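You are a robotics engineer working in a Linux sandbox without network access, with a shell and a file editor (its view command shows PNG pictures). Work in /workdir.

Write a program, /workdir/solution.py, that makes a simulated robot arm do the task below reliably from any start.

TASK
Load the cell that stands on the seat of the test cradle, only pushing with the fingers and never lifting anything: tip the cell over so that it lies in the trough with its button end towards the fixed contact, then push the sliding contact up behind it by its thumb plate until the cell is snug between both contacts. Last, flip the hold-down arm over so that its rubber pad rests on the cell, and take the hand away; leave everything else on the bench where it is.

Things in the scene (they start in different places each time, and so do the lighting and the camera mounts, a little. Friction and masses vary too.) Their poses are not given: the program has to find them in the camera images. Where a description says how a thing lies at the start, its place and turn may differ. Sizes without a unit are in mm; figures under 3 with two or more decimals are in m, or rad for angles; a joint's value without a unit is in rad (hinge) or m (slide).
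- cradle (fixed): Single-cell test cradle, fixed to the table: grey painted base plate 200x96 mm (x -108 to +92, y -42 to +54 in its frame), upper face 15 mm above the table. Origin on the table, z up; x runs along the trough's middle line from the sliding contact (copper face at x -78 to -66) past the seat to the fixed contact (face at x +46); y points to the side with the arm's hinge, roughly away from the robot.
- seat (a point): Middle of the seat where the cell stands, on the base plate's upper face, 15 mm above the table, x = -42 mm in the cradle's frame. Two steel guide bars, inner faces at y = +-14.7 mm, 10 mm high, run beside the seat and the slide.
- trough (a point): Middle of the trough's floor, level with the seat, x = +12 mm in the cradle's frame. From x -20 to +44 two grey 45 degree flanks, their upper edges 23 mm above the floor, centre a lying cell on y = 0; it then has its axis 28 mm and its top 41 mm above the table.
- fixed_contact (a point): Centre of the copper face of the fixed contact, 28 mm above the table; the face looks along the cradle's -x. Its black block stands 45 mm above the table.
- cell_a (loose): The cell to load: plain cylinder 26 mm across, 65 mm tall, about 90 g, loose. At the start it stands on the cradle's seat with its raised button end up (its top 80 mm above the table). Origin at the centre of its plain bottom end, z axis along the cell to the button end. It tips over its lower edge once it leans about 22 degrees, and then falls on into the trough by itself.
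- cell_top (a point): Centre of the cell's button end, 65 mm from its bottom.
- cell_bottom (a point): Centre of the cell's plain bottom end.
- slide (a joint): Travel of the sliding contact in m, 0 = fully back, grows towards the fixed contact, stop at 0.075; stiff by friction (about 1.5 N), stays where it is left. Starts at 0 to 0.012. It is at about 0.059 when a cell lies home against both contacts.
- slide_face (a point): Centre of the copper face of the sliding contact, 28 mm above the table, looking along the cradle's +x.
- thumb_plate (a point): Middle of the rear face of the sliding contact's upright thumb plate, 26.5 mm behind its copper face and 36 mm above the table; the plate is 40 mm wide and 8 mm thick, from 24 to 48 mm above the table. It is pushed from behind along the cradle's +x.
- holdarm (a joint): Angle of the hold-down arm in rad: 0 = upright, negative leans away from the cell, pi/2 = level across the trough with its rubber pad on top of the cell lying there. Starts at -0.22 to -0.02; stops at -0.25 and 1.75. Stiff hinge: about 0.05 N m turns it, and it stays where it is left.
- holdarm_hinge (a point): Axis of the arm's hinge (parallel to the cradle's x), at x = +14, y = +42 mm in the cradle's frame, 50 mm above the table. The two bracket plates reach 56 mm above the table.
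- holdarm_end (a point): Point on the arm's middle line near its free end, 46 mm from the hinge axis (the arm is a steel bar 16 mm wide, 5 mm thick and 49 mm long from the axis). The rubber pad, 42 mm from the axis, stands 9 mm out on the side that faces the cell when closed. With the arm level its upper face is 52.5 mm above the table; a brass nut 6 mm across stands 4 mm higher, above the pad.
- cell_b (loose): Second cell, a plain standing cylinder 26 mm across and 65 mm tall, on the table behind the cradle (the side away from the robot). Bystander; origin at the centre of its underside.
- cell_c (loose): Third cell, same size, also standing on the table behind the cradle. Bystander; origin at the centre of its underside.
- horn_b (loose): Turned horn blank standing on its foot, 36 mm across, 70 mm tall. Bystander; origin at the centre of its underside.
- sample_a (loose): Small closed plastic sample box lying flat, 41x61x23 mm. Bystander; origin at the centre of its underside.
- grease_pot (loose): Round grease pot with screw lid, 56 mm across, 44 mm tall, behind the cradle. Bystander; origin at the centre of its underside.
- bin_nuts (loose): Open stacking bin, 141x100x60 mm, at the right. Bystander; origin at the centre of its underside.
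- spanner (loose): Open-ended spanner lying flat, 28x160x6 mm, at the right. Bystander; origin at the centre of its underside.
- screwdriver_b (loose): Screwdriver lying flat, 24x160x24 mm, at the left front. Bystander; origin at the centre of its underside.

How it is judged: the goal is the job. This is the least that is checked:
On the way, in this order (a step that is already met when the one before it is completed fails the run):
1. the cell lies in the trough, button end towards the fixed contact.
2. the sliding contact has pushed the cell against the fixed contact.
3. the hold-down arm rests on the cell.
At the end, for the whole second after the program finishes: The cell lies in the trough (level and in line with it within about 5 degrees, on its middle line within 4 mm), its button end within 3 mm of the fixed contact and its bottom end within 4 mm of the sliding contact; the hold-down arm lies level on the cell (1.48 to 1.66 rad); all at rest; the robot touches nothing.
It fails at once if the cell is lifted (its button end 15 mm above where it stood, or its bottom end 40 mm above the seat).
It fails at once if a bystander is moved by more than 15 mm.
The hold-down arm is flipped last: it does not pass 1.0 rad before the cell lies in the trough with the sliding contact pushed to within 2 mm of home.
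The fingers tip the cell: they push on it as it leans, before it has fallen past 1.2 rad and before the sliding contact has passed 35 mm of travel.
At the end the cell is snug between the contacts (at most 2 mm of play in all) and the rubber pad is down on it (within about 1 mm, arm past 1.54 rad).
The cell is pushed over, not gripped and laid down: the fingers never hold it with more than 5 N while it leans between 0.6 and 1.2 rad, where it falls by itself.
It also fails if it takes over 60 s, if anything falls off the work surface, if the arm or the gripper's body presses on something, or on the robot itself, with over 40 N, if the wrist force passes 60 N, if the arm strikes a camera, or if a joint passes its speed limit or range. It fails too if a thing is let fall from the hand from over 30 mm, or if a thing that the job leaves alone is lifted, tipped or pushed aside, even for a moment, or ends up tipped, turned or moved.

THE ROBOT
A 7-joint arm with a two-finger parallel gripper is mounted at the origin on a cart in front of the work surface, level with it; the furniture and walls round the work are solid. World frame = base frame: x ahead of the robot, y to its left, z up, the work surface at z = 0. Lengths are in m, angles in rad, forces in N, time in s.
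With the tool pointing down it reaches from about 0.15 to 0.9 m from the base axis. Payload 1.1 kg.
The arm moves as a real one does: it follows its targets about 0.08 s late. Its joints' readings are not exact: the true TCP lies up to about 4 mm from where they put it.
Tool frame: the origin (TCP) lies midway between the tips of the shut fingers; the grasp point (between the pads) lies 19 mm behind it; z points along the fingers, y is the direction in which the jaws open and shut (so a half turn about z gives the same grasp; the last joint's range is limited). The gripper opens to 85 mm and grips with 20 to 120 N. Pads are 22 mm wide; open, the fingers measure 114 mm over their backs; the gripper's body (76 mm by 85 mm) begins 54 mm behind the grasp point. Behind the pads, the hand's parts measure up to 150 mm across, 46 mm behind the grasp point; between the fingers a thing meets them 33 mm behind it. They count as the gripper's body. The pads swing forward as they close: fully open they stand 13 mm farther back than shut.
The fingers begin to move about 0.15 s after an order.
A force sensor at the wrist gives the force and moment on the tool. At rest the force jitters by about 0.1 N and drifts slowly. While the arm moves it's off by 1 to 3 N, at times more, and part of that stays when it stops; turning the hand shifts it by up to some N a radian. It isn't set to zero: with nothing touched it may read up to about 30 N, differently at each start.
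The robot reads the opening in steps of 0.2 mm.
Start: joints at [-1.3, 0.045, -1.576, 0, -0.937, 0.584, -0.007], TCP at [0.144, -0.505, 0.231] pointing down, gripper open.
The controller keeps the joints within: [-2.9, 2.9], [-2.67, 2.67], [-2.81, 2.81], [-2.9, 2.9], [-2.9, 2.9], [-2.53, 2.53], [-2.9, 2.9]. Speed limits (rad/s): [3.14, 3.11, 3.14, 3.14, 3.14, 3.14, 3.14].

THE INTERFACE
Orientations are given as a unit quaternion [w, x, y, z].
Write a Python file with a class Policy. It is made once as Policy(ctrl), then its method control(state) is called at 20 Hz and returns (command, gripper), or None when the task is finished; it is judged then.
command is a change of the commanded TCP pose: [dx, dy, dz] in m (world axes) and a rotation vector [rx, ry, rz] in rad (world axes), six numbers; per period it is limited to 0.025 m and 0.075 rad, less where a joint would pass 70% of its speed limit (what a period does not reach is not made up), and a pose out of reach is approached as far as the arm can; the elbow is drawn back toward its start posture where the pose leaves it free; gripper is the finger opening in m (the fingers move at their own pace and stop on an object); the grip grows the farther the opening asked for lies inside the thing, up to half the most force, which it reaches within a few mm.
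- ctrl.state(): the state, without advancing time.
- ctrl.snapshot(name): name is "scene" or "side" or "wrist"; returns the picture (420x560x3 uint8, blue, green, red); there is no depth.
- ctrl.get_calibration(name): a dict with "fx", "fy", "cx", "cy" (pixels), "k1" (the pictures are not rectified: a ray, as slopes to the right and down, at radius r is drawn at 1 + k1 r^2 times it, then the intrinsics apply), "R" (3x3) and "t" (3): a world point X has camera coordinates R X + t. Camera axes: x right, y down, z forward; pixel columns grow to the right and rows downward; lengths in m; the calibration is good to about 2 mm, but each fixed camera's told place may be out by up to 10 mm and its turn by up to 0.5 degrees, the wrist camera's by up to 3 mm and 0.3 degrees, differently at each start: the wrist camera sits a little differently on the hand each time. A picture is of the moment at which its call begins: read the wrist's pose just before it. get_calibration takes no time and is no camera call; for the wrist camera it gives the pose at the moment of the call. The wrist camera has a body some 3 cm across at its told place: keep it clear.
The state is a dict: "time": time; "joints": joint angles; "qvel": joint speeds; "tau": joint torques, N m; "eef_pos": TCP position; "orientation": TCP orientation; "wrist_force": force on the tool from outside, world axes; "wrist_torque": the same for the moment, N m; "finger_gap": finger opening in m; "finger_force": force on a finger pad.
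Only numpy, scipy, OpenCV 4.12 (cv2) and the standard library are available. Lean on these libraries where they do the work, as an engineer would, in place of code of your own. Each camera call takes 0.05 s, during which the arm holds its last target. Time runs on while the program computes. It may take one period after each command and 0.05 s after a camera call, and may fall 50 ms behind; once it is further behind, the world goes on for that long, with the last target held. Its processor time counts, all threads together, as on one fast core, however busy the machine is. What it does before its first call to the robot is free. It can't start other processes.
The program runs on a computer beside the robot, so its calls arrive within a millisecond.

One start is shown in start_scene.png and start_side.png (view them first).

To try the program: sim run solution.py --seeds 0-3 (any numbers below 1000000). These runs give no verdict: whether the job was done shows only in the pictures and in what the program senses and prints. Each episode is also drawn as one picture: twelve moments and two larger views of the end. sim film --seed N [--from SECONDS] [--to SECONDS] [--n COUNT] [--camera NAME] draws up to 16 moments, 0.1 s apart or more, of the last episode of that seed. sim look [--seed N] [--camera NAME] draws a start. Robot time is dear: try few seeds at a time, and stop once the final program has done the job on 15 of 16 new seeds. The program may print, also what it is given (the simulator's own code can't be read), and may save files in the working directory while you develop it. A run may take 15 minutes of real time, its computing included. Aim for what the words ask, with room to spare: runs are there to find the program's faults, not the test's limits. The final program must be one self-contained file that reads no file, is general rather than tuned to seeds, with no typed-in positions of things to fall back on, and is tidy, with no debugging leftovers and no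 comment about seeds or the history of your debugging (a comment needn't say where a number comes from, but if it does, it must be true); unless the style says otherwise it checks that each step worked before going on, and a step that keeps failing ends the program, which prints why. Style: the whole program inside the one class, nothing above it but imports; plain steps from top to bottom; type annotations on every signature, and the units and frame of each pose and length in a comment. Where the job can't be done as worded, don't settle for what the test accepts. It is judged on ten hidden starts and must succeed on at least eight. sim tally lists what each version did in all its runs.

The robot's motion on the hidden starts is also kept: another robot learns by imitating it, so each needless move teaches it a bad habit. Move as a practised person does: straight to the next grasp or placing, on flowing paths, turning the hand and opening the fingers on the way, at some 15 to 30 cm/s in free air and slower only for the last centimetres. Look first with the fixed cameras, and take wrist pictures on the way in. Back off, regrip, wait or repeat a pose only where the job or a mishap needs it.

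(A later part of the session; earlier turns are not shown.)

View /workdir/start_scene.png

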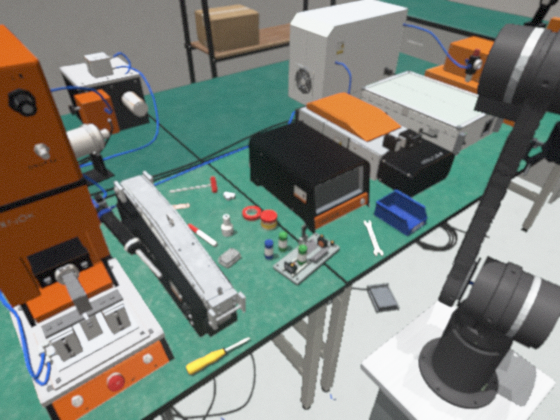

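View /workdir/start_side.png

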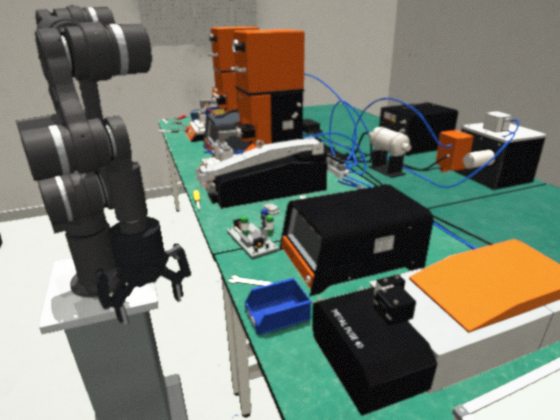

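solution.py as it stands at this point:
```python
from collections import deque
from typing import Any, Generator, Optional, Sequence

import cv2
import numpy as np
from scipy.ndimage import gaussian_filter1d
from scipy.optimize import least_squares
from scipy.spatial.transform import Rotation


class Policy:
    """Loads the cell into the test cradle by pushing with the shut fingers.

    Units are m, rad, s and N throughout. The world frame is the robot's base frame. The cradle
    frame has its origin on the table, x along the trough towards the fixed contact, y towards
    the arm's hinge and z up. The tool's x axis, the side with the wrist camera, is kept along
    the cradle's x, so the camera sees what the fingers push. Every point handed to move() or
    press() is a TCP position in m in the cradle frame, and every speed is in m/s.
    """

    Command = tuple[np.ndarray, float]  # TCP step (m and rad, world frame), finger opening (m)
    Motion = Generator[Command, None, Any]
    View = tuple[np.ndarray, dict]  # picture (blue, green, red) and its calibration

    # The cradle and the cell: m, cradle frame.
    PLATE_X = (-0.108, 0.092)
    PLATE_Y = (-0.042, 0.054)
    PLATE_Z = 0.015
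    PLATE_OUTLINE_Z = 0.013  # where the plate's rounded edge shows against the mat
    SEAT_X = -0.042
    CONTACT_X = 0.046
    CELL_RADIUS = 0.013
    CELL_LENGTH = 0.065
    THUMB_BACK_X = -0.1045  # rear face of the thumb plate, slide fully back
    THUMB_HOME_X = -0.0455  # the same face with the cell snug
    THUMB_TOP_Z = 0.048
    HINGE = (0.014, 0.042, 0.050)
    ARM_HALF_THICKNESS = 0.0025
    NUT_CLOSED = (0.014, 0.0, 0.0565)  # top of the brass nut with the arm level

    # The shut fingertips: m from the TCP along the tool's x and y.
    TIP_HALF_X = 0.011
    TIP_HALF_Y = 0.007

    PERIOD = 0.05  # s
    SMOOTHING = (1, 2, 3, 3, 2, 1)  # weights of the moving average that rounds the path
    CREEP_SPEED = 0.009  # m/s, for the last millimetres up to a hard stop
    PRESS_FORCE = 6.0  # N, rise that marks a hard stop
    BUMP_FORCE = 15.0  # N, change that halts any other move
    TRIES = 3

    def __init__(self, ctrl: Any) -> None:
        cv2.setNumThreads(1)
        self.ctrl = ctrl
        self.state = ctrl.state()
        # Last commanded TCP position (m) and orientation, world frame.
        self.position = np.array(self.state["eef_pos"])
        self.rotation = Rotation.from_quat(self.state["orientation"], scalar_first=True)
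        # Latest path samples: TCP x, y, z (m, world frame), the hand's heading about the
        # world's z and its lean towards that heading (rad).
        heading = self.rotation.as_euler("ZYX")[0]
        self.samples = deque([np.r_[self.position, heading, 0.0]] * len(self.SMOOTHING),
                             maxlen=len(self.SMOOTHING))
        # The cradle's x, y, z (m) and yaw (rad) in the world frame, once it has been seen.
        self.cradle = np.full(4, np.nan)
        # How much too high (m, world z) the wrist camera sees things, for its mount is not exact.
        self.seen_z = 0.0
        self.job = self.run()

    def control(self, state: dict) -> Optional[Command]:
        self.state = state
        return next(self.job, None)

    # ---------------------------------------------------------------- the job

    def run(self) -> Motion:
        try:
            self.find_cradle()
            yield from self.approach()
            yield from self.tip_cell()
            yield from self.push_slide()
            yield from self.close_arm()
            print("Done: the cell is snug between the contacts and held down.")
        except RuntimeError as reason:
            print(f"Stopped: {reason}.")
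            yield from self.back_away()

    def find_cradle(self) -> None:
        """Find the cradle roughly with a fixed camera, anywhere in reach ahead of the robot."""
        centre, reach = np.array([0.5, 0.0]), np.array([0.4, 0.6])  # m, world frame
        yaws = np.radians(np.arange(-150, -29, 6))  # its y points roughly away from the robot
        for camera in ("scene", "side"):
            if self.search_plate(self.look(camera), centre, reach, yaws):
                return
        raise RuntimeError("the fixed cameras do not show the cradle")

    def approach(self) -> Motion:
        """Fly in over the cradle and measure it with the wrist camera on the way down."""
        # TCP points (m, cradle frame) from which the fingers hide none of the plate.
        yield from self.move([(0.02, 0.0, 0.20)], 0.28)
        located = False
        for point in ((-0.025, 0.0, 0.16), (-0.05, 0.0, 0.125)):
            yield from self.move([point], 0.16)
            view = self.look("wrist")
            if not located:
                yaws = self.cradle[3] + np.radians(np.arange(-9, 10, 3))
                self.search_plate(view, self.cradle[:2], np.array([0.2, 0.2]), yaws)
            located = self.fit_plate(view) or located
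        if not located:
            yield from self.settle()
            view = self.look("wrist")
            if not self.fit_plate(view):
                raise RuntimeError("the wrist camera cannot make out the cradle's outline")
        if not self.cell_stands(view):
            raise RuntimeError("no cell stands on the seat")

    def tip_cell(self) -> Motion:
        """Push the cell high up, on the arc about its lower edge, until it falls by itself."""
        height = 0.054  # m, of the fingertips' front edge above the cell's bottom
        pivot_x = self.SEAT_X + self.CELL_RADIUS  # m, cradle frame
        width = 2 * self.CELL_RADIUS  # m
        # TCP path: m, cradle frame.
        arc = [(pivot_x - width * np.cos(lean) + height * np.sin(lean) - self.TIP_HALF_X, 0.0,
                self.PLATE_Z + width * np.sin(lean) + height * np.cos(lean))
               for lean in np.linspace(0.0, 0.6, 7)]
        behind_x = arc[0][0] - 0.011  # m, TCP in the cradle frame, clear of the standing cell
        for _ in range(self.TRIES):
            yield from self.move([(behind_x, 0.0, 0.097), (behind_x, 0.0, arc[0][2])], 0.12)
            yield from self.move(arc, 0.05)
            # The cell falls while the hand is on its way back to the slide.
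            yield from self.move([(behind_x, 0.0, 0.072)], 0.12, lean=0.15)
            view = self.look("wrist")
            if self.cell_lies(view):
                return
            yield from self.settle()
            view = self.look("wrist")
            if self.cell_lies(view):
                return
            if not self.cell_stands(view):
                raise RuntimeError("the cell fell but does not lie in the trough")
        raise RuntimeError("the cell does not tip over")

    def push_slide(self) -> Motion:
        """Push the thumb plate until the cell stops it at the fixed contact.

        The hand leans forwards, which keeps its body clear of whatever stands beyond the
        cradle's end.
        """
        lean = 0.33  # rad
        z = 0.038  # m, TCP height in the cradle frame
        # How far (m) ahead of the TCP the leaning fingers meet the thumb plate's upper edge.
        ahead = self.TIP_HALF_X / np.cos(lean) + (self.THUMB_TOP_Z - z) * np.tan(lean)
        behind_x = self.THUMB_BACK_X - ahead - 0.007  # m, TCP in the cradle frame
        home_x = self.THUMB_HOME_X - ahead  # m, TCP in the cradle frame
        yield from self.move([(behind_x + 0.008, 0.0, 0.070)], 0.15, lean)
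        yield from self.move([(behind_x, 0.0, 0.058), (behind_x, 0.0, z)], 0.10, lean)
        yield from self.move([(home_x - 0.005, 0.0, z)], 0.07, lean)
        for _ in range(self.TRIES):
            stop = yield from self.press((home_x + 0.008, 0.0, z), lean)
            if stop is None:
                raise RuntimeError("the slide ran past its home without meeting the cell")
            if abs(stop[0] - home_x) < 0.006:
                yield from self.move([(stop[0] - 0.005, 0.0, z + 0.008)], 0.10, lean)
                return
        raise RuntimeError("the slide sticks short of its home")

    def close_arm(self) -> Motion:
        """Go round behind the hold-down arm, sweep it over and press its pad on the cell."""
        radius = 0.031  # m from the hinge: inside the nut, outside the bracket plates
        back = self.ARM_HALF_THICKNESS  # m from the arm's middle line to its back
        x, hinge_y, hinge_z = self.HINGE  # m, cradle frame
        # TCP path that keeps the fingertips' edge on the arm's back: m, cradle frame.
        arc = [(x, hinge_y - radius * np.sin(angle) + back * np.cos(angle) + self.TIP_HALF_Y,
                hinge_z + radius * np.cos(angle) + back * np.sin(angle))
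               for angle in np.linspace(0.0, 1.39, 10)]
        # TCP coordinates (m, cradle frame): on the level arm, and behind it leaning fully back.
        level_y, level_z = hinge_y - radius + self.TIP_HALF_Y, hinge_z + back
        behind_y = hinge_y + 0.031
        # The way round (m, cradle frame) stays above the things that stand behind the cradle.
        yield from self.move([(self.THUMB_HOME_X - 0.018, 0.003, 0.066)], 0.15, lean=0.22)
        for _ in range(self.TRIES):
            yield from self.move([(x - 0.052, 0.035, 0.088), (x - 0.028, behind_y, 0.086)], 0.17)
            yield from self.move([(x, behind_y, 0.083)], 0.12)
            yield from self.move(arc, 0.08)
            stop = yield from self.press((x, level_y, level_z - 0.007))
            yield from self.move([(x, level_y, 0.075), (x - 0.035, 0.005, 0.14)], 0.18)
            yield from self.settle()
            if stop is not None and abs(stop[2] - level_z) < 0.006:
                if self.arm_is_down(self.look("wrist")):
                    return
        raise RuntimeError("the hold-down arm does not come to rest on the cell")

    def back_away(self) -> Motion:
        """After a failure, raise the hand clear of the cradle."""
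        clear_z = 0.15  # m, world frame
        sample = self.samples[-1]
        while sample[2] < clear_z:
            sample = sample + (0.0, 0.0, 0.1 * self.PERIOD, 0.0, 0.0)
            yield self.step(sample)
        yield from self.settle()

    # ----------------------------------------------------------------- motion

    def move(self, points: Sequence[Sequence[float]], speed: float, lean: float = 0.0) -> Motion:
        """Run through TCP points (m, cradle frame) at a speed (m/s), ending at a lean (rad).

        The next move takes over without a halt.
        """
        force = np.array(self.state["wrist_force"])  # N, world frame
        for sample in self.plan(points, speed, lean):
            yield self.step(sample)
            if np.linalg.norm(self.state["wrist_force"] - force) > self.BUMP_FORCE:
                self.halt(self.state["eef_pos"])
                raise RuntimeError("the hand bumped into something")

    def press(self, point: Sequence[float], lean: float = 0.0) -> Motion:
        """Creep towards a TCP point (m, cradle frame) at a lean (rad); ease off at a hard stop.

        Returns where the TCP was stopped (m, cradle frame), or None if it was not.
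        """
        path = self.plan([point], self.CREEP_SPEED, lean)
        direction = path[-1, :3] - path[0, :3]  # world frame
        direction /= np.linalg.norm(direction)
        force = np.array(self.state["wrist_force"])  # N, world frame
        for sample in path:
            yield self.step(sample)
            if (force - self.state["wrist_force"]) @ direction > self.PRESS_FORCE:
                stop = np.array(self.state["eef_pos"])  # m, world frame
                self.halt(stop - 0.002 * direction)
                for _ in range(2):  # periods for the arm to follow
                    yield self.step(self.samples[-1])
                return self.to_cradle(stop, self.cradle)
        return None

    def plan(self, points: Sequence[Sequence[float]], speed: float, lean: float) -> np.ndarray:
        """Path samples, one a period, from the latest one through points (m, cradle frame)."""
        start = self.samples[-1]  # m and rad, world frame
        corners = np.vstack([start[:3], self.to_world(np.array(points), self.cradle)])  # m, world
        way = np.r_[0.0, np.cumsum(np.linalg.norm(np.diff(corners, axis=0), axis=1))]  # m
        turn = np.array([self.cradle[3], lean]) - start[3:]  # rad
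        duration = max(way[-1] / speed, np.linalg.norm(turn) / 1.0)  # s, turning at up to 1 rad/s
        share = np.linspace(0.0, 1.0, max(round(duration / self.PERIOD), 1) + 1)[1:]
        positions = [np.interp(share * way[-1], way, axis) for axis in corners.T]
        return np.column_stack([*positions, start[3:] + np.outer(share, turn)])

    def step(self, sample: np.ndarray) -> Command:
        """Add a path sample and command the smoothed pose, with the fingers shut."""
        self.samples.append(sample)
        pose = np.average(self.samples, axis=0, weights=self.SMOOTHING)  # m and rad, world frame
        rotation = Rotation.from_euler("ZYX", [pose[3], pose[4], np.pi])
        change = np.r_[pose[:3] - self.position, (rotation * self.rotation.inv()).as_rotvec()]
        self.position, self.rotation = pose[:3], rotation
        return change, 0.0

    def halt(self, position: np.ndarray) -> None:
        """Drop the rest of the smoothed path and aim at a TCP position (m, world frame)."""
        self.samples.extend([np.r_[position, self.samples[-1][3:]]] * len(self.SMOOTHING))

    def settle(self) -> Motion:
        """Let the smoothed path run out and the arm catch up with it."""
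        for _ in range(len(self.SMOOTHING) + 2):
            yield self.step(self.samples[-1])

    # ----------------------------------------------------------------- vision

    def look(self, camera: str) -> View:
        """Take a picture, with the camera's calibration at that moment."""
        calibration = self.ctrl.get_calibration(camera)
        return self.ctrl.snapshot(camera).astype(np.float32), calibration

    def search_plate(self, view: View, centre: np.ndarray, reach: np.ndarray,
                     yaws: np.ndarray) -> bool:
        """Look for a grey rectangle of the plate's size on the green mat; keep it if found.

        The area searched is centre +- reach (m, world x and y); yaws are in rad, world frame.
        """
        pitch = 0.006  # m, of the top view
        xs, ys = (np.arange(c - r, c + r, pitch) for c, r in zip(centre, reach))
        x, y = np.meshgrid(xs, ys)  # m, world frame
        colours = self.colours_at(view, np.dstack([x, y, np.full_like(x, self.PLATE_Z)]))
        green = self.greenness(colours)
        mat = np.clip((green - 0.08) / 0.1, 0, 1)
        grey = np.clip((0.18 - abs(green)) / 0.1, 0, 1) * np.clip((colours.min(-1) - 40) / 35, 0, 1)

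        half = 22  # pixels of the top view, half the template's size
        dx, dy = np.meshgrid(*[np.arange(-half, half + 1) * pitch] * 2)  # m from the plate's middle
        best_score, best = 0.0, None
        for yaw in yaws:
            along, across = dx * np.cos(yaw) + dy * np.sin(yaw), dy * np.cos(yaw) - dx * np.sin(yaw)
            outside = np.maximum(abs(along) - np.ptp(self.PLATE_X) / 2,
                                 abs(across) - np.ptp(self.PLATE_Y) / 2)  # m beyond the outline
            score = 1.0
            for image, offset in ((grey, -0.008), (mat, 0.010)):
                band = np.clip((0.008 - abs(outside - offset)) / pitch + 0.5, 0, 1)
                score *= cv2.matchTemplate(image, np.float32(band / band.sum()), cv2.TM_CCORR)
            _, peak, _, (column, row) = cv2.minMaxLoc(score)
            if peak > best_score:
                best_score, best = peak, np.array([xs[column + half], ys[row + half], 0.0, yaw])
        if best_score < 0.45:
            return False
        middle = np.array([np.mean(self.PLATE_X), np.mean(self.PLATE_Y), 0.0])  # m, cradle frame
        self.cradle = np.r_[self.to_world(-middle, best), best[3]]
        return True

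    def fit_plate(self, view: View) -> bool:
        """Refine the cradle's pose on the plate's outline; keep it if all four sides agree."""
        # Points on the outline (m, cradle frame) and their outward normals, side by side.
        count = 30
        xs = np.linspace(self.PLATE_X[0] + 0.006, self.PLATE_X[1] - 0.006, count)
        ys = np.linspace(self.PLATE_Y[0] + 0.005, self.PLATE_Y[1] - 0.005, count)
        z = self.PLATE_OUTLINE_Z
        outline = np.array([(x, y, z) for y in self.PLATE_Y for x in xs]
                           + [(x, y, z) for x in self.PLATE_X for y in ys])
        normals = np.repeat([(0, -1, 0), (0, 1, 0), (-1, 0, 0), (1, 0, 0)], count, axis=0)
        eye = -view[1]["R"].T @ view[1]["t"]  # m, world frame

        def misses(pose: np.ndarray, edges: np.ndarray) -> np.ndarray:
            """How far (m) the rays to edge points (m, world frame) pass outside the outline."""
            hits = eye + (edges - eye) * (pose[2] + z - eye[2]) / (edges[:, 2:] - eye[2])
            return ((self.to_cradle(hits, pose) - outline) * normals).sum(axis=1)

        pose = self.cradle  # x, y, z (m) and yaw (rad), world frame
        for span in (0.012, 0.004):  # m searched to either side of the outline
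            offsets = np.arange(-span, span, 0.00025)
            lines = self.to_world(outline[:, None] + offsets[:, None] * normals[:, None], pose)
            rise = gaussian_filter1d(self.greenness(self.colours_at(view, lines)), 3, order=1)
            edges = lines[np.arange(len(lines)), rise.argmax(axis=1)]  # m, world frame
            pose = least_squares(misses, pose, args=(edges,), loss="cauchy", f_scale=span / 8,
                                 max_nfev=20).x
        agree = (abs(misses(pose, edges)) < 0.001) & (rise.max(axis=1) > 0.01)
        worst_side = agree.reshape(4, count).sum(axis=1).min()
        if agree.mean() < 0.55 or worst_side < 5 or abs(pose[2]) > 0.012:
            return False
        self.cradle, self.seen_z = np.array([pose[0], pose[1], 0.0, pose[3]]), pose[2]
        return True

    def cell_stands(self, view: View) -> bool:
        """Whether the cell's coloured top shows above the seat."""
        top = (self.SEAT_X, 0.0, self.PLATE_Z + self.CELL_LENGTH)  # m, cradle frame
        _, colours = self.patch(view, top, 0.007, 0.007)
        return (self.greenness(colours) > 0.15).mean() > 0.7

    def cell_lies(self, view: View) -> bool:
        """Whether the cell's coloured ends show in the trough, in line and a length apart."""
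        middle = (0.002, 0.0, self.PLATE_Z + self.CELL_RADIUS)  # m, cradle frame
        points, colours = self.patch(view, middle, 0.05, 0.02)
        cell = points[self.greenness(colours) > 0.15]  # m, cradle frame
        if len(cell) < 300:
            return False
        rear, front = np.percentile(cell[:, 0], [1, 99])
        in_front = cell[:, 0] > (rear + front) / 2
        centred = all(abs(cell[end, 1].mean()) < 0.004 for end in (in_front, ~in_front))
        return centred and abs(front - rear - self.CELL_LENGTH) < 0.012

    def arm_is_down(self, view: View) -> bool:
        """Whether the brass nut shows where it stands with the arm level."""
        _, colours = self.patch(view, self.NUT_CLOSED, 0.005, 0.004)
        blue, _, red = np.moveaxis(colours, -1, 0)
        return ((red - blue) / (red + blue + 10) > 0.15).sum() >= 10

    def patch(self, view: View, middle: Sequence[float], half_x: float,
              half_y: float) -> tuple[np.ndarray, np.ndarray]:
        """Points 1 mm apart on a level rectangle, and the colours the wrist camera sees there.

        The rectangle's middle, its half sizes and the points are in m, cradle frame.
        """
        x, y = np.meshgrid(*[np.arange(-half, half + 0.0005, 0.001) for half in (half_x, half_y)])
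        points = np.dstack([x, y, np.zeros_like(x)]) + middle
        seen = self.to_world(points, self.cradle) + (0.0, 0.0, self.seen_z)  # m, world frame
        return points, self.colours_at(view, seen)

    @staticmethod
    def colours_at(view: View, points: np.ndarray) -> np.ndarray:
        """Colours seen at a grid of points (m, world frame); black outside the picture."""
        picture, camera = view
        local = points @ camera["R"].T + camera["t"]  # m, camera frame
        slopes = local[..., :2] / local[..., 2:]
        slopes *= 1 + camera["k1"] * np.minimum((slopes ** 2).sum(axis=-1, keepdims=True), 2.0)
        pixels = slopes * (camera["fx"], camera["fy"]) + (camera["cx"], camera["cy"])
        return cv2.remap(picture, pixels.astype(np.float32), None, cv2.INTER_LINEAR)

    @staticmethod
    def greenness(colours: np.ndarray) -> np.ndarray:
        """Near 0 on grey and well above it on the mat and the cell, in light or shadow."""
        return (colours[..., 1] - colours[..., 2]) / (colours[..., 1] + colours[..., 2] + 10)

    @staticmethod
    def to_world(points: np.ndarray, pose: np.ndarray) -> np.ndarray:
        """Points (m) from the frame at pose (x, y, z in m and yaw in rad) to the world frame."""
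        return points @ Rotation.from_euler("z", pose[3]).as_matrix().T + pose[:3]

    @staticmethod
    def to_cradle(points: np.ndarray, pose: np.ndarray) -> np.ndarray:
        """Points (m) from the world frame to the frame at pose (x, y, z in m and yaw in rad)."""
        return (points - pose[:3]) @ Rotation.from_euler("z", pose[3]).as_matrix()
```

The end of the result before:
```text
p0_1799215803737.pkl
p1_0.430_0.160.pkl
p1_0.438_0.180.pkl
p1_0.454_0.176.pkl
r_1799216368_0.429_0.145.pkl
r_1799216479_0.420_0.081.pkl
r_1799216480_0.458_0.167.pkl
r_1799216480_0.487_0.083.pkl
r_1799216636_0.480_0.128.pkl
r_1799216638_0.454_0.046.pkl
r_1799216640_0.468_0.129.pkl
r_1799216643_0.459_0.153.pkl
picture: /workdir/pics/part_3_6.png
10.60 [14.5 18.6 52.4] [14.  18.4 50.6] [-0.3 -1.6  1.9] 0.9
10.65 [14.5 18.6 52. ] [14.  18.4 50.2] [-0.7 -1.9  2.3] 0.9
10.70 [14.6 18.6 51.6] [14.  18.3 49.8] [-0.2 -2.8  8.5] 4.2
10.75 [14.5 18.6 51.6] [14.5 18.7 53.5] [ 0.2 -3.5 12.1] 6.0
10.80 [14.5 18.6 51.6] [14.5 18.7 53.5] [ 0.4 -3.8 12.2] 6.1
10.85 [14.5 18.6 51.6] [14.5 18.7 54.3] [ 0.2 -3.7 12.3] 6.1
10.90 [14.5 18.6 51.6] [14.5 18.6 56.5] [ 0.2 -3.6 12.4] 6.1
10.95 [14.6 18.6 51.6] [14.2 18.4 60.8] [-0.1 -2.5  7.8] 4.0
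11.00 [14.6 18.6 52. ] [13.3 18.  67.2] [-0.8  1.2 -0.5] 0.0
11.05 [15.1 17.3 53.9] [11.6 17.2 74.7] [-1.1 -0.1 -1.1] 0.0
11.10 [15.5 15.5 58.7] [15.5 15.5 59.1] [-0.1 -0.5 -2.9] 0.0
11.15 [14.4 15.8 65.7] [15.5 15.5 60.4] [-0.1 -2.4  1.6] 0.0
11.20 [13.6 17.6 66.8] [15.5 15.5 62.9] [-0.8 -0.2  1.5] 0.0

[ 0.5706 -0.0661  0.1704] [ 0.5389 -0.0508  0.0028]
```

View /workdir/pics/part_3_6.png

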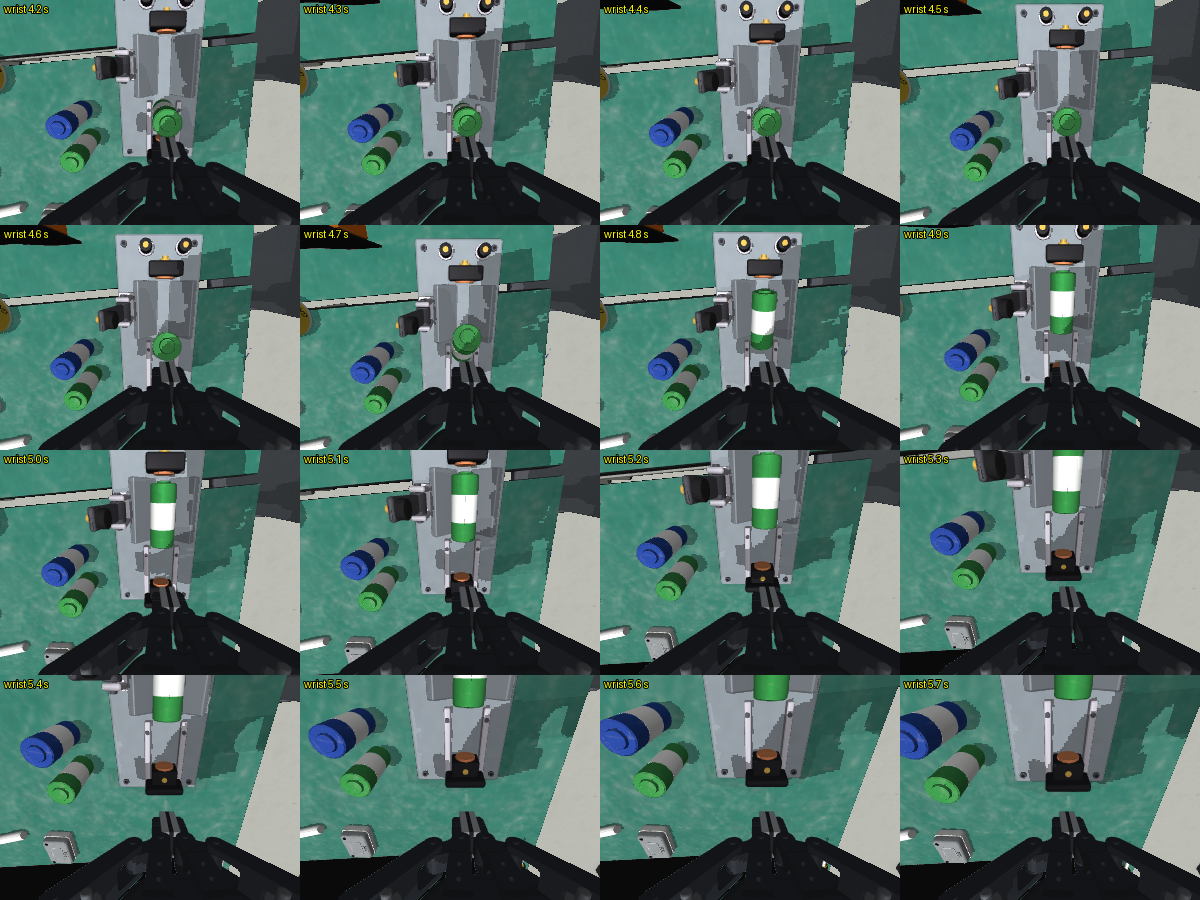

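```bash
cd /workdir; python3 - <<'E'
s=open('solution.py').read()
def rep(a,b):
    global s
    assert s.count(a)==1,a
    s=s.replace(a,b)
rep('''        force = np.array(self.state["wrist_force"])  # N, world frame
        for sample in self.plan(points, speed, lean):
            yield self.step(sample)
            if np.linalg.norm(self.state["wrist_force"] - force) > self.BUMP_FORCE:
''','''        limit = self.load() + self.BUMP_FORCE  # N
        for sample in self.plan(points, speed, lean):
            yield self.step(sample)
            if self.load() > limit:
''')
rep("# N, change that halts any other move","# N, rise that halts any other move")
rep('''        self.state = ctrl.state()
''','''        self.state = ctrl.state()
        self.free_force = np.array(self.state["wrist_force"])  # N, world frame, nothing touched
''')
rep('''    def settle(self)''','''    def load(self) -> float:
        """Size of the force on the hand, N."""
        return float(np.linalg.norm(self.state["wrist_force"] - self.free_force))

    def settle(self)''')
open('solution.py','w').write(s)
E
sim run solution.py --seeds 100-103
```

```text
seed 100: ran (13.35 s)
  peaks (forces smoothed over 0.04 s; joint_speed as a share of its limit): {'wrist_N': 11.44, 'joint_speed': 0.3}
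  printed:
    Done: the cell is snug between the contacts and held down.
seed 101: ran (13.1 s)
  peaks (forces smoothed over 0.04 s; joint_speed as a share of its limit): {'wrist_N': 11.83, 'joint_speed': 0.24}
  printed:
    Done: the cell is snug between the contacts and held down.
seed 102: ran (12.75 s)
  peaks (forces smoothed over 0.04 s; joint_speed as a share of its limit): {'wrist_N': 13.47, 'joint_speed': 0.29}
  printed:
    Done: the cell is snug between the contacts and held down.
seed 103: ran (13.3 s)
  peaks (forces smoothed over 0.04 s; joint_speed as a share of its limit): {'wrist_N': 10.74, 'joint_speed': 0.23}
  printed:
    Done: the cell is snug between the contacts and held down.
seed 100 drawn, picture: /workdir/pics/film_16_100.png
seed 101 drawn, picture: /workdir/pics/film_16_101.png
seed 102 drawn, picture: /workdir/pics/film_16_102.png
seed 103 drawn, picture: /workdir/pics/film_16_103.png
4 run
```

```bash
cd /workdir; sim run solution.py --seeds 104-109 | grep -v drawn; sim run solution.py --seeds 110-115 | grep -v drawn; python3 - <<'E'
import cv2,glob
F=[glob.glob('pics/film_*_%d.png'%s)[0] for s in range(100,116)]
I=[cv2.imread(f) for f in F]
W=[cv2.resize(cv2.convertScaleAbs(i[675:1035,60:500],alpha=1.5),None,fx=1,fy=1) for i in I]
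cv2.imwrite('/tmp/z.png',cv2.vconcat([cv2.hconcat(W[k:k+4]) for k in range(0,16,4)]))
# first and last scene frame, around the cradle
P=[cv2.resize(cv2.convertScaleAbs(cv2.hconcat([i[90:205,90:230],i[450+90:450+205,900+90:900+230]]),alpha=1.4),None,fx=1.6,fy=1.6,interpolation=cv2.INTER_CUBIC) for i in I]
cv2.imwrite('/tmp/y.png',cv2.vconcat([cv2.hconcat(P[k:k+4]) for k in range(0,16,4)]))
E
```

View /tmp/z.png

View /tmp/y.png

```text
seed 104: ran (13.3 s)
  peaks (forces smoothed over 0.04 s; joint_speed as a share of its limit): {'wrist_N': 11.19, 'joint_speed': 0.28}
  printed:
    Done: the cell is snug between the contacts and held down.
seed 105: ran (13.05 s)
  peaks (forces smoothed over 0.04 s; joint_speed as a share of its limit): {'wrist_N': 11.04, 'joint_speed': 0.27}
  printed:
    Done: the cell is snug between the contacts and held down.
seed 106: ran (12.55 s)
  peaks (forces smoothed over 0.04 s; joint_speed as a share of its limit): {'wrist_N': 12.13, 'joint_speed': 0.26}
  printed:
    Done: the cell is snug between the contacts and held down.
seed 107: ran (12.9 s)
  peaks (forces smoothed over 0.04 s; joint_speed as a share of its limit): {'wrist_N': 11.84, 'joint_speed': 0.23}
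  printed:
    Done: the cell is snug between the contacts and held down.
seed 108: ran (13.2 s)
  peaks (forces smoothed over 0.04 s; joint_speed as a share of its limit): {'wrist_N': 12.14, 'joint_speed': 0.28}
  printed:
    Done: the cell is snug between the contacts and held down.
seed 109: ran (12.8 s)
  peaks (forces smoothed over 0.04 s; joint_speed as a share of its limit): {'wrist_N': 11.64, 'joint_speed': 0.3}
  printed:
    Done: the cell is snug between the contacts and held down.
6 run
seed 110: ran (12.95 s)
  peaks (forces smoothed over 0.04 s; joint_speed as a share of its limit): {'wrist_N': 11.76, 'joint_speed': 0.26}
  printed:
    Done: the cell is snug between the contacts and held down.
seed 111: ran (12.85 s)
  peaks (forces smoothed over 0.04 s; joint_speed as a share of its limit): {'wrist_N': 12.19, 'joint_speed': 0.27}
  printed:
    Done: the cell is snug between the contacts and held down.
seed 112: ran (12.95 s)
  peaks (forces smoothed over 0.04 s; joint_speed as a share of its limit): {'wrist_N': 11.64, 'joint_speed': 0.32}
  printed:
    Done: the cell is snug between the contacts and held down.
seed 113: ran (12.2 s)
  peaks (forces smoothed over 0.04 s; joint_speed as a share of its limit): {'wrist_N': 12.49, 'joint_speed': 0.26}
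  printed:
    Done: the cell is snug between the contacts and held down.
seed 114: ran (12.5 s)
  peaks (forces smoothed over 0.04 s; joint_speed as a share of its limit): {'wrist_N': 13.23, 'joint_speed': 0.25}
  printed:
    Done: the cell is snug between the contacts and held down.
seed 115: ran (13.0 s)
  peaks (forces smoothed over 0.04 s; joint_speed as a share of its limit): {'wrist_N': 10.19, 'joint_speed': 0.22}
  printed:
    Done: the cell is snug between the contacts and held down.
6 run
```

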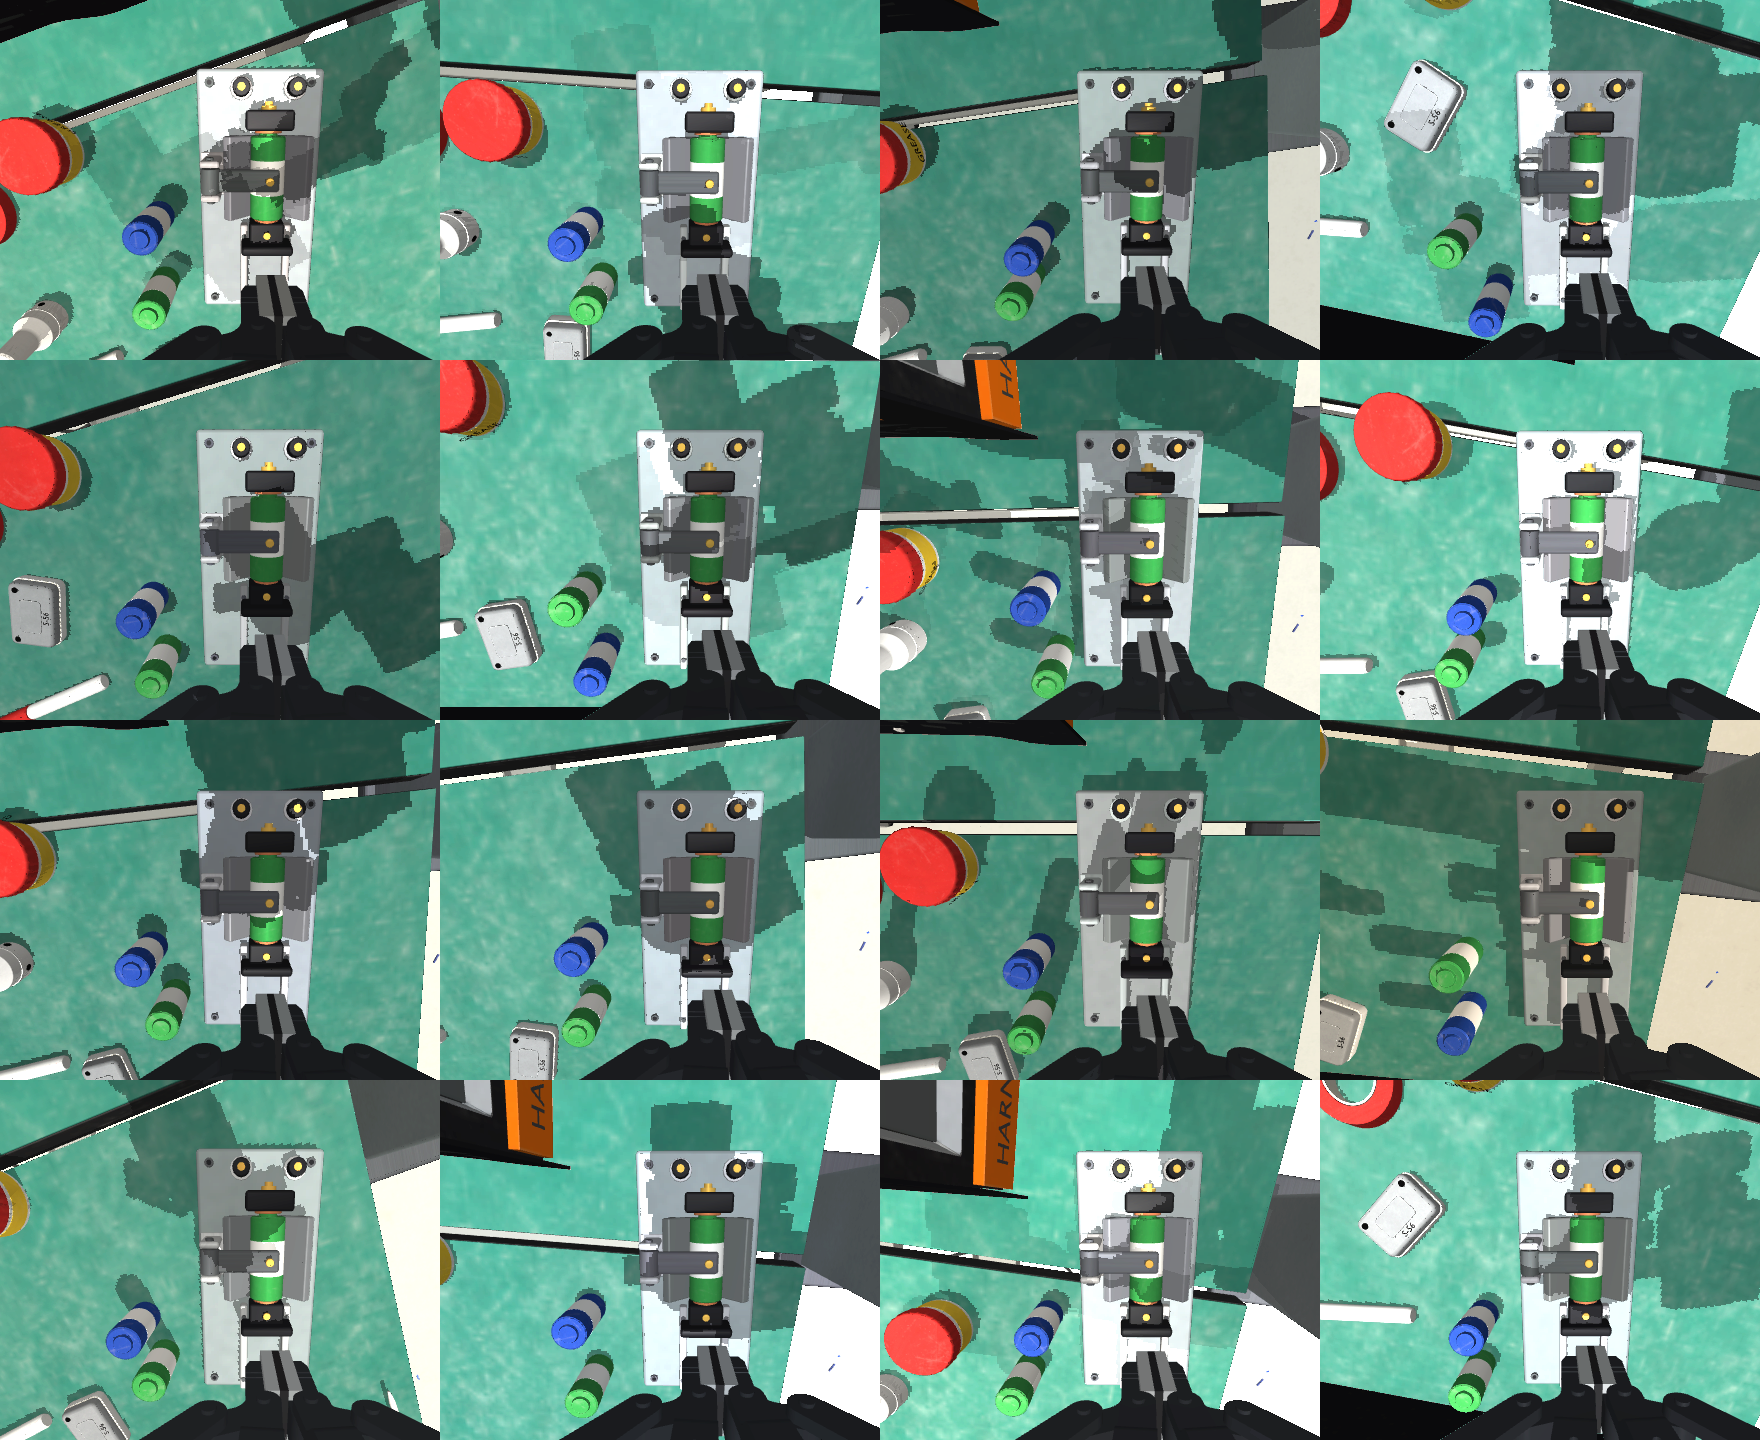

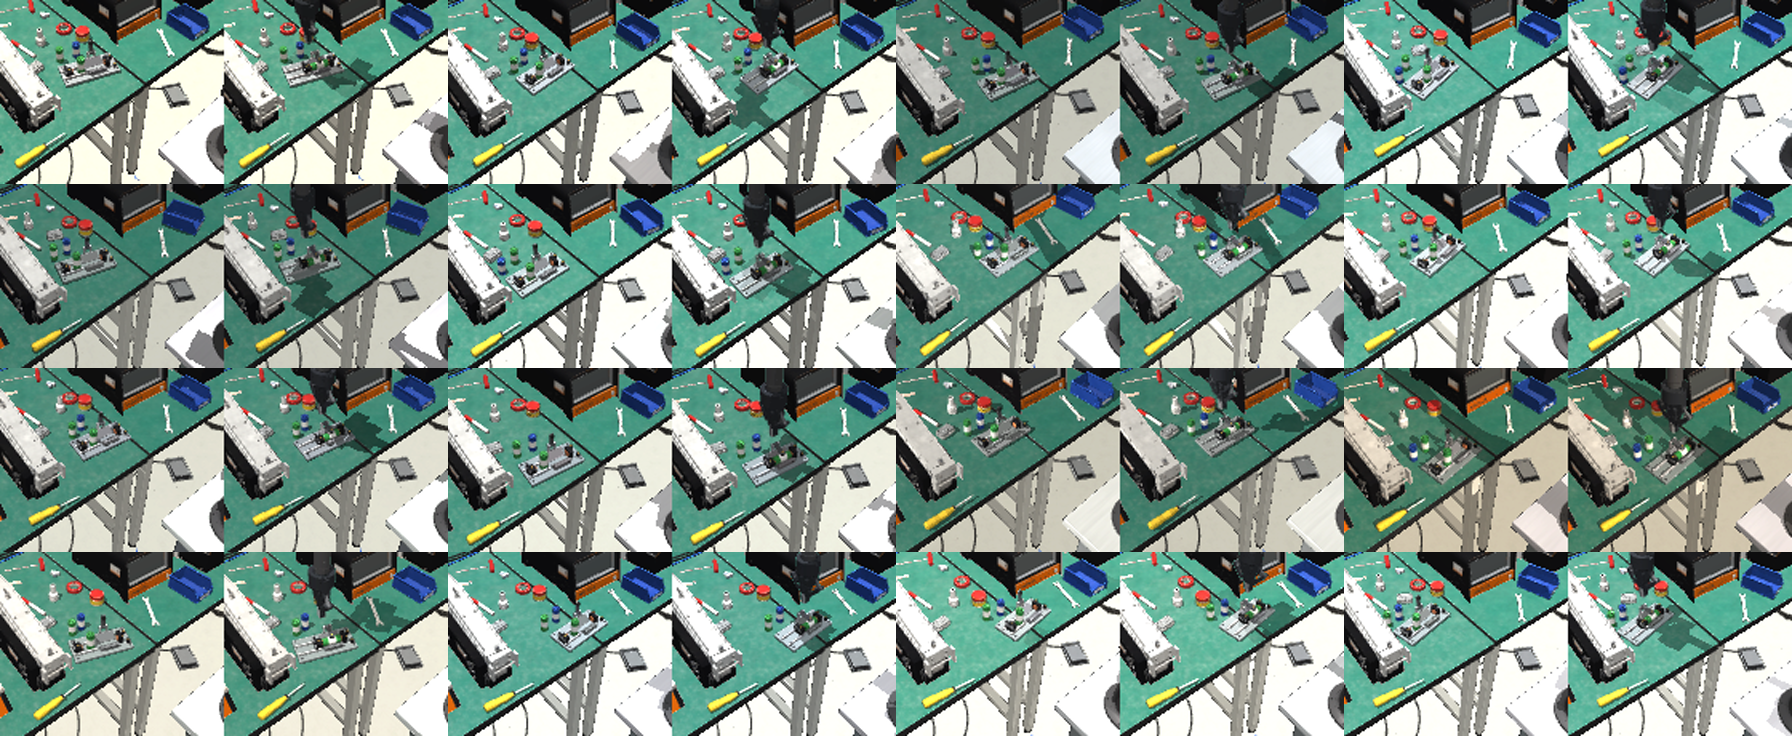

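```bash
cd /workdir; sim tally; sed -n 1,205p solution.py; rm -rf __pycache__
```

```text
version 1, dev/probe0.py: 1 runs, on seeds 0; peak wrist force 0 N, highest fall 0 mm, largest shift of a thing to be left alone 0 mm
version 2, dev/probe1.py: 3 runs, on seeds 0-2; peak wrist force 1 N, highest fall 0 mm, largest shift of a thing to be left alone 0 mm
version 3, dev/logged.py: 1 runs, on seeds 1; peak wrist force 18 N, highest fall 0 mm, largest shift of a thing to be left alone 0 mm
version 4, dev/logged.py: 3 runs, on seeds 0,3-4; peak wrist force 16 N, highest fall 0 mm, largest shift of a thing to be left alone 0 mm
version 5, dev/logged.py: 4 runs, on seeds 5-8; peak wrist force 13 N, highest fall 3 mm, largest shift of a thing to be left alone 0 mm
version 6, solution.py as it stands: 16 runs, on seeds 100-115; peak wrist force 14 N, highest fall 1 mm, largest shift of a thing to be left alone 0 mm
from collections import deque
from typing import Any, Generator, Optional, Sequence

import cv2
import numpy as np
from scipy.ndimage import gaussian_filter1d
from scipy.optimize import least_squares
from scipy.spatial.transform import Rotation


class Policy:
    """Loads the cell into the test cradle by pushing with the shut fingers.

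    Units are m, rad, s and N throughout. The world frame is the robot's base frame. The cradle
    frame has its origin on the table, x along the trough towards the fixed contact, y towards
    the arm's hinge and z up. The tool's x axis, the side with the wrist camera, is kept along
    the cradle's x, so the camera sees what the fingers push. Every point handed to move() or
    press() is a TCP position in m in the cradle frame, and every speed is in m/s.
    """

    Command = tuple[np.ndarray, float]  # TCP step (m and rad, world frame), finger opening (m)
    Motion = Generator[Command, None, Any]
    View = tuple[np.ndarray, dict]  # picture (blue, green, red) and its calibration

    # The cradle and the cell: m, cradle frame.
    PLATE_X = (-0.108, 0.092)
    PLATE_Y = (-0.042, 0.054)
    PLATE_Z = 0.015
    PLATE_OUTLINE_Z = 0.013  # where the plate's rounded edge shows against the mat
    SEAT_X = -0.042
    CONTACT_X = 0.046
    CELL_RADIUS = 0.013
    CELL_LENGTH = 0.065
    THUMB_BACK_X = -0.1045  # rear face of the thumb plate, slide fully back
    THUMB_HOME_X = -0.0455  # the same face with the cell snug
    THUMB_TOP_Z = 0.048
    HINGE = (0.014, 0.042, 0.050)
    ARM_HALF_THICKNESS = 0.0025
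    NUT_CLOSED = (0.014, 0.0, 0.0565)  # top of the brass nut with the arm level

    # The shut fingertips: m from the TCP along the tool's x and y.
    TIP_HALF_X = 0.011
    TIP_HALF_Y = 0.007

    PERIOD = 0.05  # s
    SMOOTHING = (1, 2, 3, 3, 2, 1)  # weights of the moving average that rounds the path
    CREEP_SPEED = 0.009  # m/s, for the last millimetres up to a hard stop
    PRESS_FORCE = 6.0  # N, rise that marks a hard stop
    BUMP_FORCE = 15.0  # N, rise that halts any other move
    TRIES = 3

    def __init__(self, ctrl: Any) -> None:
        cv2.setNumThreads(1)
        self.ctrl = ctrl
        self.state = ctrl.state()
        self.free_force = np.array(self.state["wrist_force"])  # N, world frame, nothing touched
        # Last commanded TCP position (m) and orientation, world frame.
        self.position = np.array(self.state["eef_pos"])
        self.rotation = Rotation.from_quat(self.state["orientation"], scalar_first=True)
        # Latest path samples: TCP x, y, z (m, world frame), the hand's heading about the
        # world's z and its lean towards that heading (rad).
        heading = self.rotation.as_euler("ZYX")[0]
        self.samples = deque([np.r_[self.position, heading, 0.0]] * len(self.SMOOTHING),
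                             maxlen=len(self.SMOOTHING))
        # The cradle's x, y, z (m) and yaw (rad) in the world frame, once it has been seen.
        self.cradle = np.full(4, np.nan)
        # How much too high (m, world z) the wrist camera sees things, for its mount is not exact.
        self.seen_z = 0.0
        self.job = self.run()

    def control(self, state: dict) -> Optional[Command]:
        self.state = state
        return next(self.job, None)

    # ---------------------------------------------------------------- the job

    def run(self) -> Motion:
        try:
            self.find_cradle()
            yield from self.approach()
            yield from self.tip_cell()
            yield from self.push_slide()
            yield from self.close_arm()
            print("Done: the cell is snug between the contacts and held down.")
        except RuntimeError as reason:
            print(f"Stopped: {reason}.")
            yield from self.back_away()

    def find_cradle(self) -> None:
        """Find the cradle roughly with a fixed camera, anywhere in reach ahead of the robot."""
        centre, reach = np.array([0.5, 0.0]), np.array([0.4, 0.6])  # m, world frame
        yaws = np.radians(np.arange(-150, -29, 6))  # its y points roughly away from the robot
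        for camera in ("scene", "side"):
            if self.search_plate(self.look(camera), centre, reach, yaws):
                return
        raise RuntimeError("the fixed cameras do not show the cradle")

    def approach(self) -> Motion:
        """Fly in over the cradle and measure it with the wrist camera on the way down."""
        # TCP points (m, cradle frame) from which the fingers hide none of the plate.
        yield from self.move([(0.02, 0.0, 0.20)], 0.28)
        located = False
        for point in ((-0.025, 0.0, 0.16), (-0.05, 0.0, 0.125)):
            yield from self.move([point], 0.16)
            view = self.look("wrist")
            if not located:
                yaws = self.cradle[3] + np.radians(np.arange(-9, 10, 3))
                self.search_plate(view, self.cradle[:2], np.array([0.2, 0.2]), yaws)
            located = self.fit_plate(view) or located
        if not located:
            yield from self.settle()
            view = self.look("wrist")
            if not self.fit_plate(view):
                raise RuntimeError("the wrist camera cannot make out the cradle's outline")
        if not self.cell_stands(view):
            raise RuntimeError("no cell stands on the seat")

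    def tip_cell(self) -> Motion:
        """Push the cell high up, on the arc about its lower edge, until it falls by itself."""
        height = 0.054  # m, of the fingertips' front edge above the cell's bottom
        pivot_x = self.SEAT_X + self.CELL_RADIUS  # m, cradle frame
        width = 2 * self.CELL_RADIUS  # m
        # TCP path: m, cradle frame.
        arc = [(pivot_x - width * np.cos(lean) + height * np.sin(lean) - self.TIP_HALF_X, 0.0,
                self.PLATE_Z + width * np.sin(lean) + height * np.cos(lean))
               for lean in np.linspace(0.0, 0.6, 7)]
        behind_x = arc[0][0] - 0.011  # m, TCP in the cradle frame, clear of the standing cell
        for _ in range(self.TRIES):
            yield from self.move([(behind_x, 0.0, 0.097), (behind_x, 0.0, arc[0][2])], 0.12)
            yield from self.move(arc, 0.05)
            # The cell falls while the hand is on its way back to the slide.
            yield from self.move([(behind_x, 0.0, 0.072)], 0.12, lean=0.15)
            view = self.look("wrist")
            if self.cell_lies(view):
                return
            yield from self.settle()
            view = self.look("wrist")
            if self.cell_lies(view):
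                return
            if not self.cell_stands(view):
                raise RuntimeError("the cell fell but does not lie in the trough")
        raise RuntimeError("the cell does not tip over")

    def push_slide(self) -> Motion:
        """Push the thumb plate until the cell stops it at the fixed contact.

        The hand leans forwards, which keeps its body clear of whatever stands beyond the
        cradle's end.
        """
        lean = 0.33  # rad
        z = 0.038  # m, TCP height in the cradle frame
        # How far (m) ahead of the TCP the leaning fingers meet the thumb plate's upper edge.
        ahead = self.TIP_HALF_X / np.cos(lean) + (self.THUMB_TOP_Z - z) * np.tan(lean)
        behind_x = self.THUMB_BACK_X - ahead - 0.007  # m, TCP in the cradle frame
        home_x = self.THUMB_HOME_X - ahead  # m, TCP in the cradle frame
        yield from self.move([(behind_x + 0.008, 0.0, 0.070)], 0.15, lean)
        yield from self.move([(behind_x, 0.0, 0.058), (behind_x, 0.0, z)], 0.10, lean)
        yield from self.move([(home_x - 0.005, 0.0, z)], 0.07, lean)
        for _ in range(self.TRIES):
            stop = yield from self.press((home_x + 0.008, 0.0, z), lean)
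            if stop is None:
                raise RuntimeError("the slide ran past its home without meeting the cell")
            if abs(stop[0] - home_x) < 0.006:
                yield from self.move([(stop[0] - 0.005, 0.0, z + 0.008)], 0.10, lean)
                return
        raise RuntimeError("the slide sticks short of its home")

    def close_arm(self) -> Motion:
        """Go round behind the hold-down arm, sweep it over and press its pad on the cell."""
        radius = 0.031  # m from the hinge: inside the nut, outside the bracket plates
        back = self.ARM_HALF_THICKNESS  # m from the arm's middle line to its back
        x, hinge_y, hinge_z = self.HINGE  # m, cradle frame
        # TCP path that keeps the fingertips' edge on the arm's back: m, cradle frame.
        arc = [(x, hinge_y - radius * np.sin(angle) + back * np.cos(angle) + self.TIP_HALF_Y,
                hinge_z + radius * np.cos(angle) + back * np.sin(angle))
               for angle in np.linspace(0.0, 1.39, 10)]
        # TCP coordinates (m, cradle frame): on the level arm, and behind it leaning fully back.
        level_y, level_z = hinge_y - radius + self.TIP_HALF_Y, hinge_z + back
        behind_y = hinge_y + 0.031
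        # The way round (m, cradle frame) stays above the things that stand behind the cradle.
        yield from self.move([(self.THUMB_HOME_X - 0.018, 0.003, 0.066)], 0.15, lean=0.22)
        for _ in range(self.TRIES):
            yield from self.move([(x - 0.052, 0.035, 0.088), (x - 0.028, behind_y, 0.086)], 0.17)
            yield from self.move([(x, behind_y, 0.083)], 0.12)
            yield from self.move(arc, 0.08)
            stop = yield from self.press((x, level_y, level_z - 0.007))
            yield from self.move([(x, level_y, 0.075), (x - 0.035, 0.005, 0.14)], 0.18)
            yield from self.settle()
            if stop is not None and abs(stop[2] - level_z) < 0.006:
                if self.arm_is_down(self.look("wrist")):
                    return
        raise RuntimeError("the hold-down arm does not come to rest on the cell")

    def back_away(self) -> Motion:
        """After a failure, raise the hand clear of the cradle."""
        clear_z = 0.15  # m, world frame
        sample = self.samples[-1]
        while sample[2] < clear_z:
            sample = sample + (0.0, 0.0, 0.1 * self.PERIOD, 0.0, 0.0)
            yield self.step(sample)
        yield from self.settle()

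    # ----------------------------------------------------------------- motion

    def move(self, points: Sequence[Sequence[float]], speed: float, lean: float = 0.0) -> Motion:
```

```bash
cd /workdir; grep -c CONTACT_X solution.py; sed -i '/^    CONTACT_X = /d; s/from which the fingers hide none of the plate/from which all four sides of the plate show/' solution.py; sim run solution.py --seeds 116; sim tally | tail -1; cp pics/film_*_116.png /tmp/z.png
```

View /tmp/z.png

```text
1
seed 116: ran (12.85 s)
  peaks (forces smoothed over 0.04 s; joint_speed as a share of its limit): {'wrist_N': 11.53, 'joint_speed': 0.24}
  printed:
    Done: the cell is snug between the contacts and held down.
seed 116 drawn, picture: /workdir/pics/film_29_116.png
1 run
version 7, solution.py as it stands: 1 runs, on seeds 116; peak wrist force 12 N, highest fall 0 mm, largest shift of a thing to be left alone 0 mm
```

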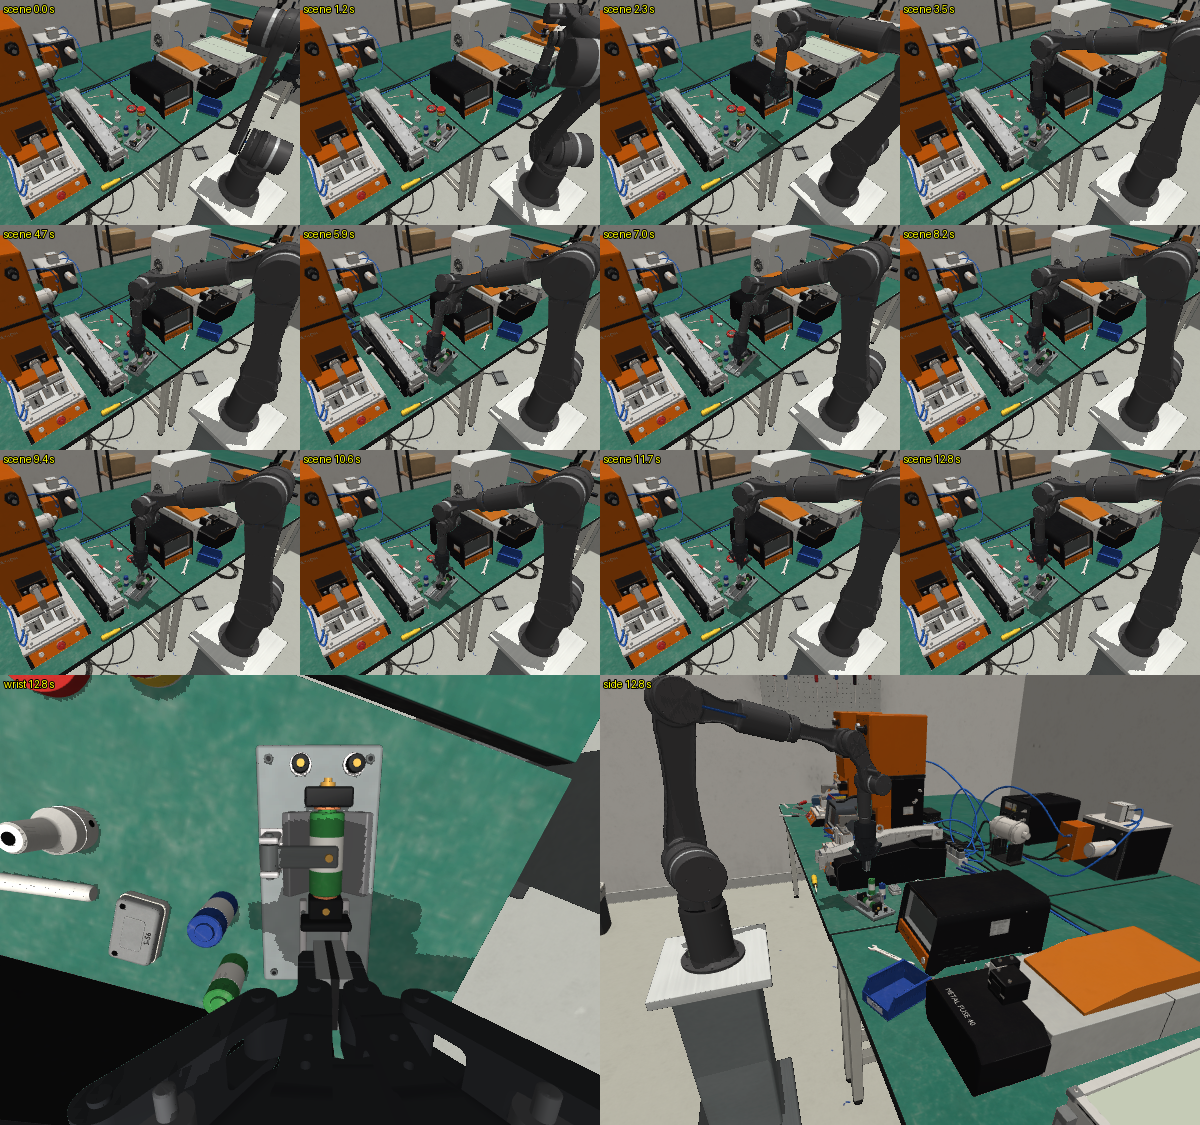

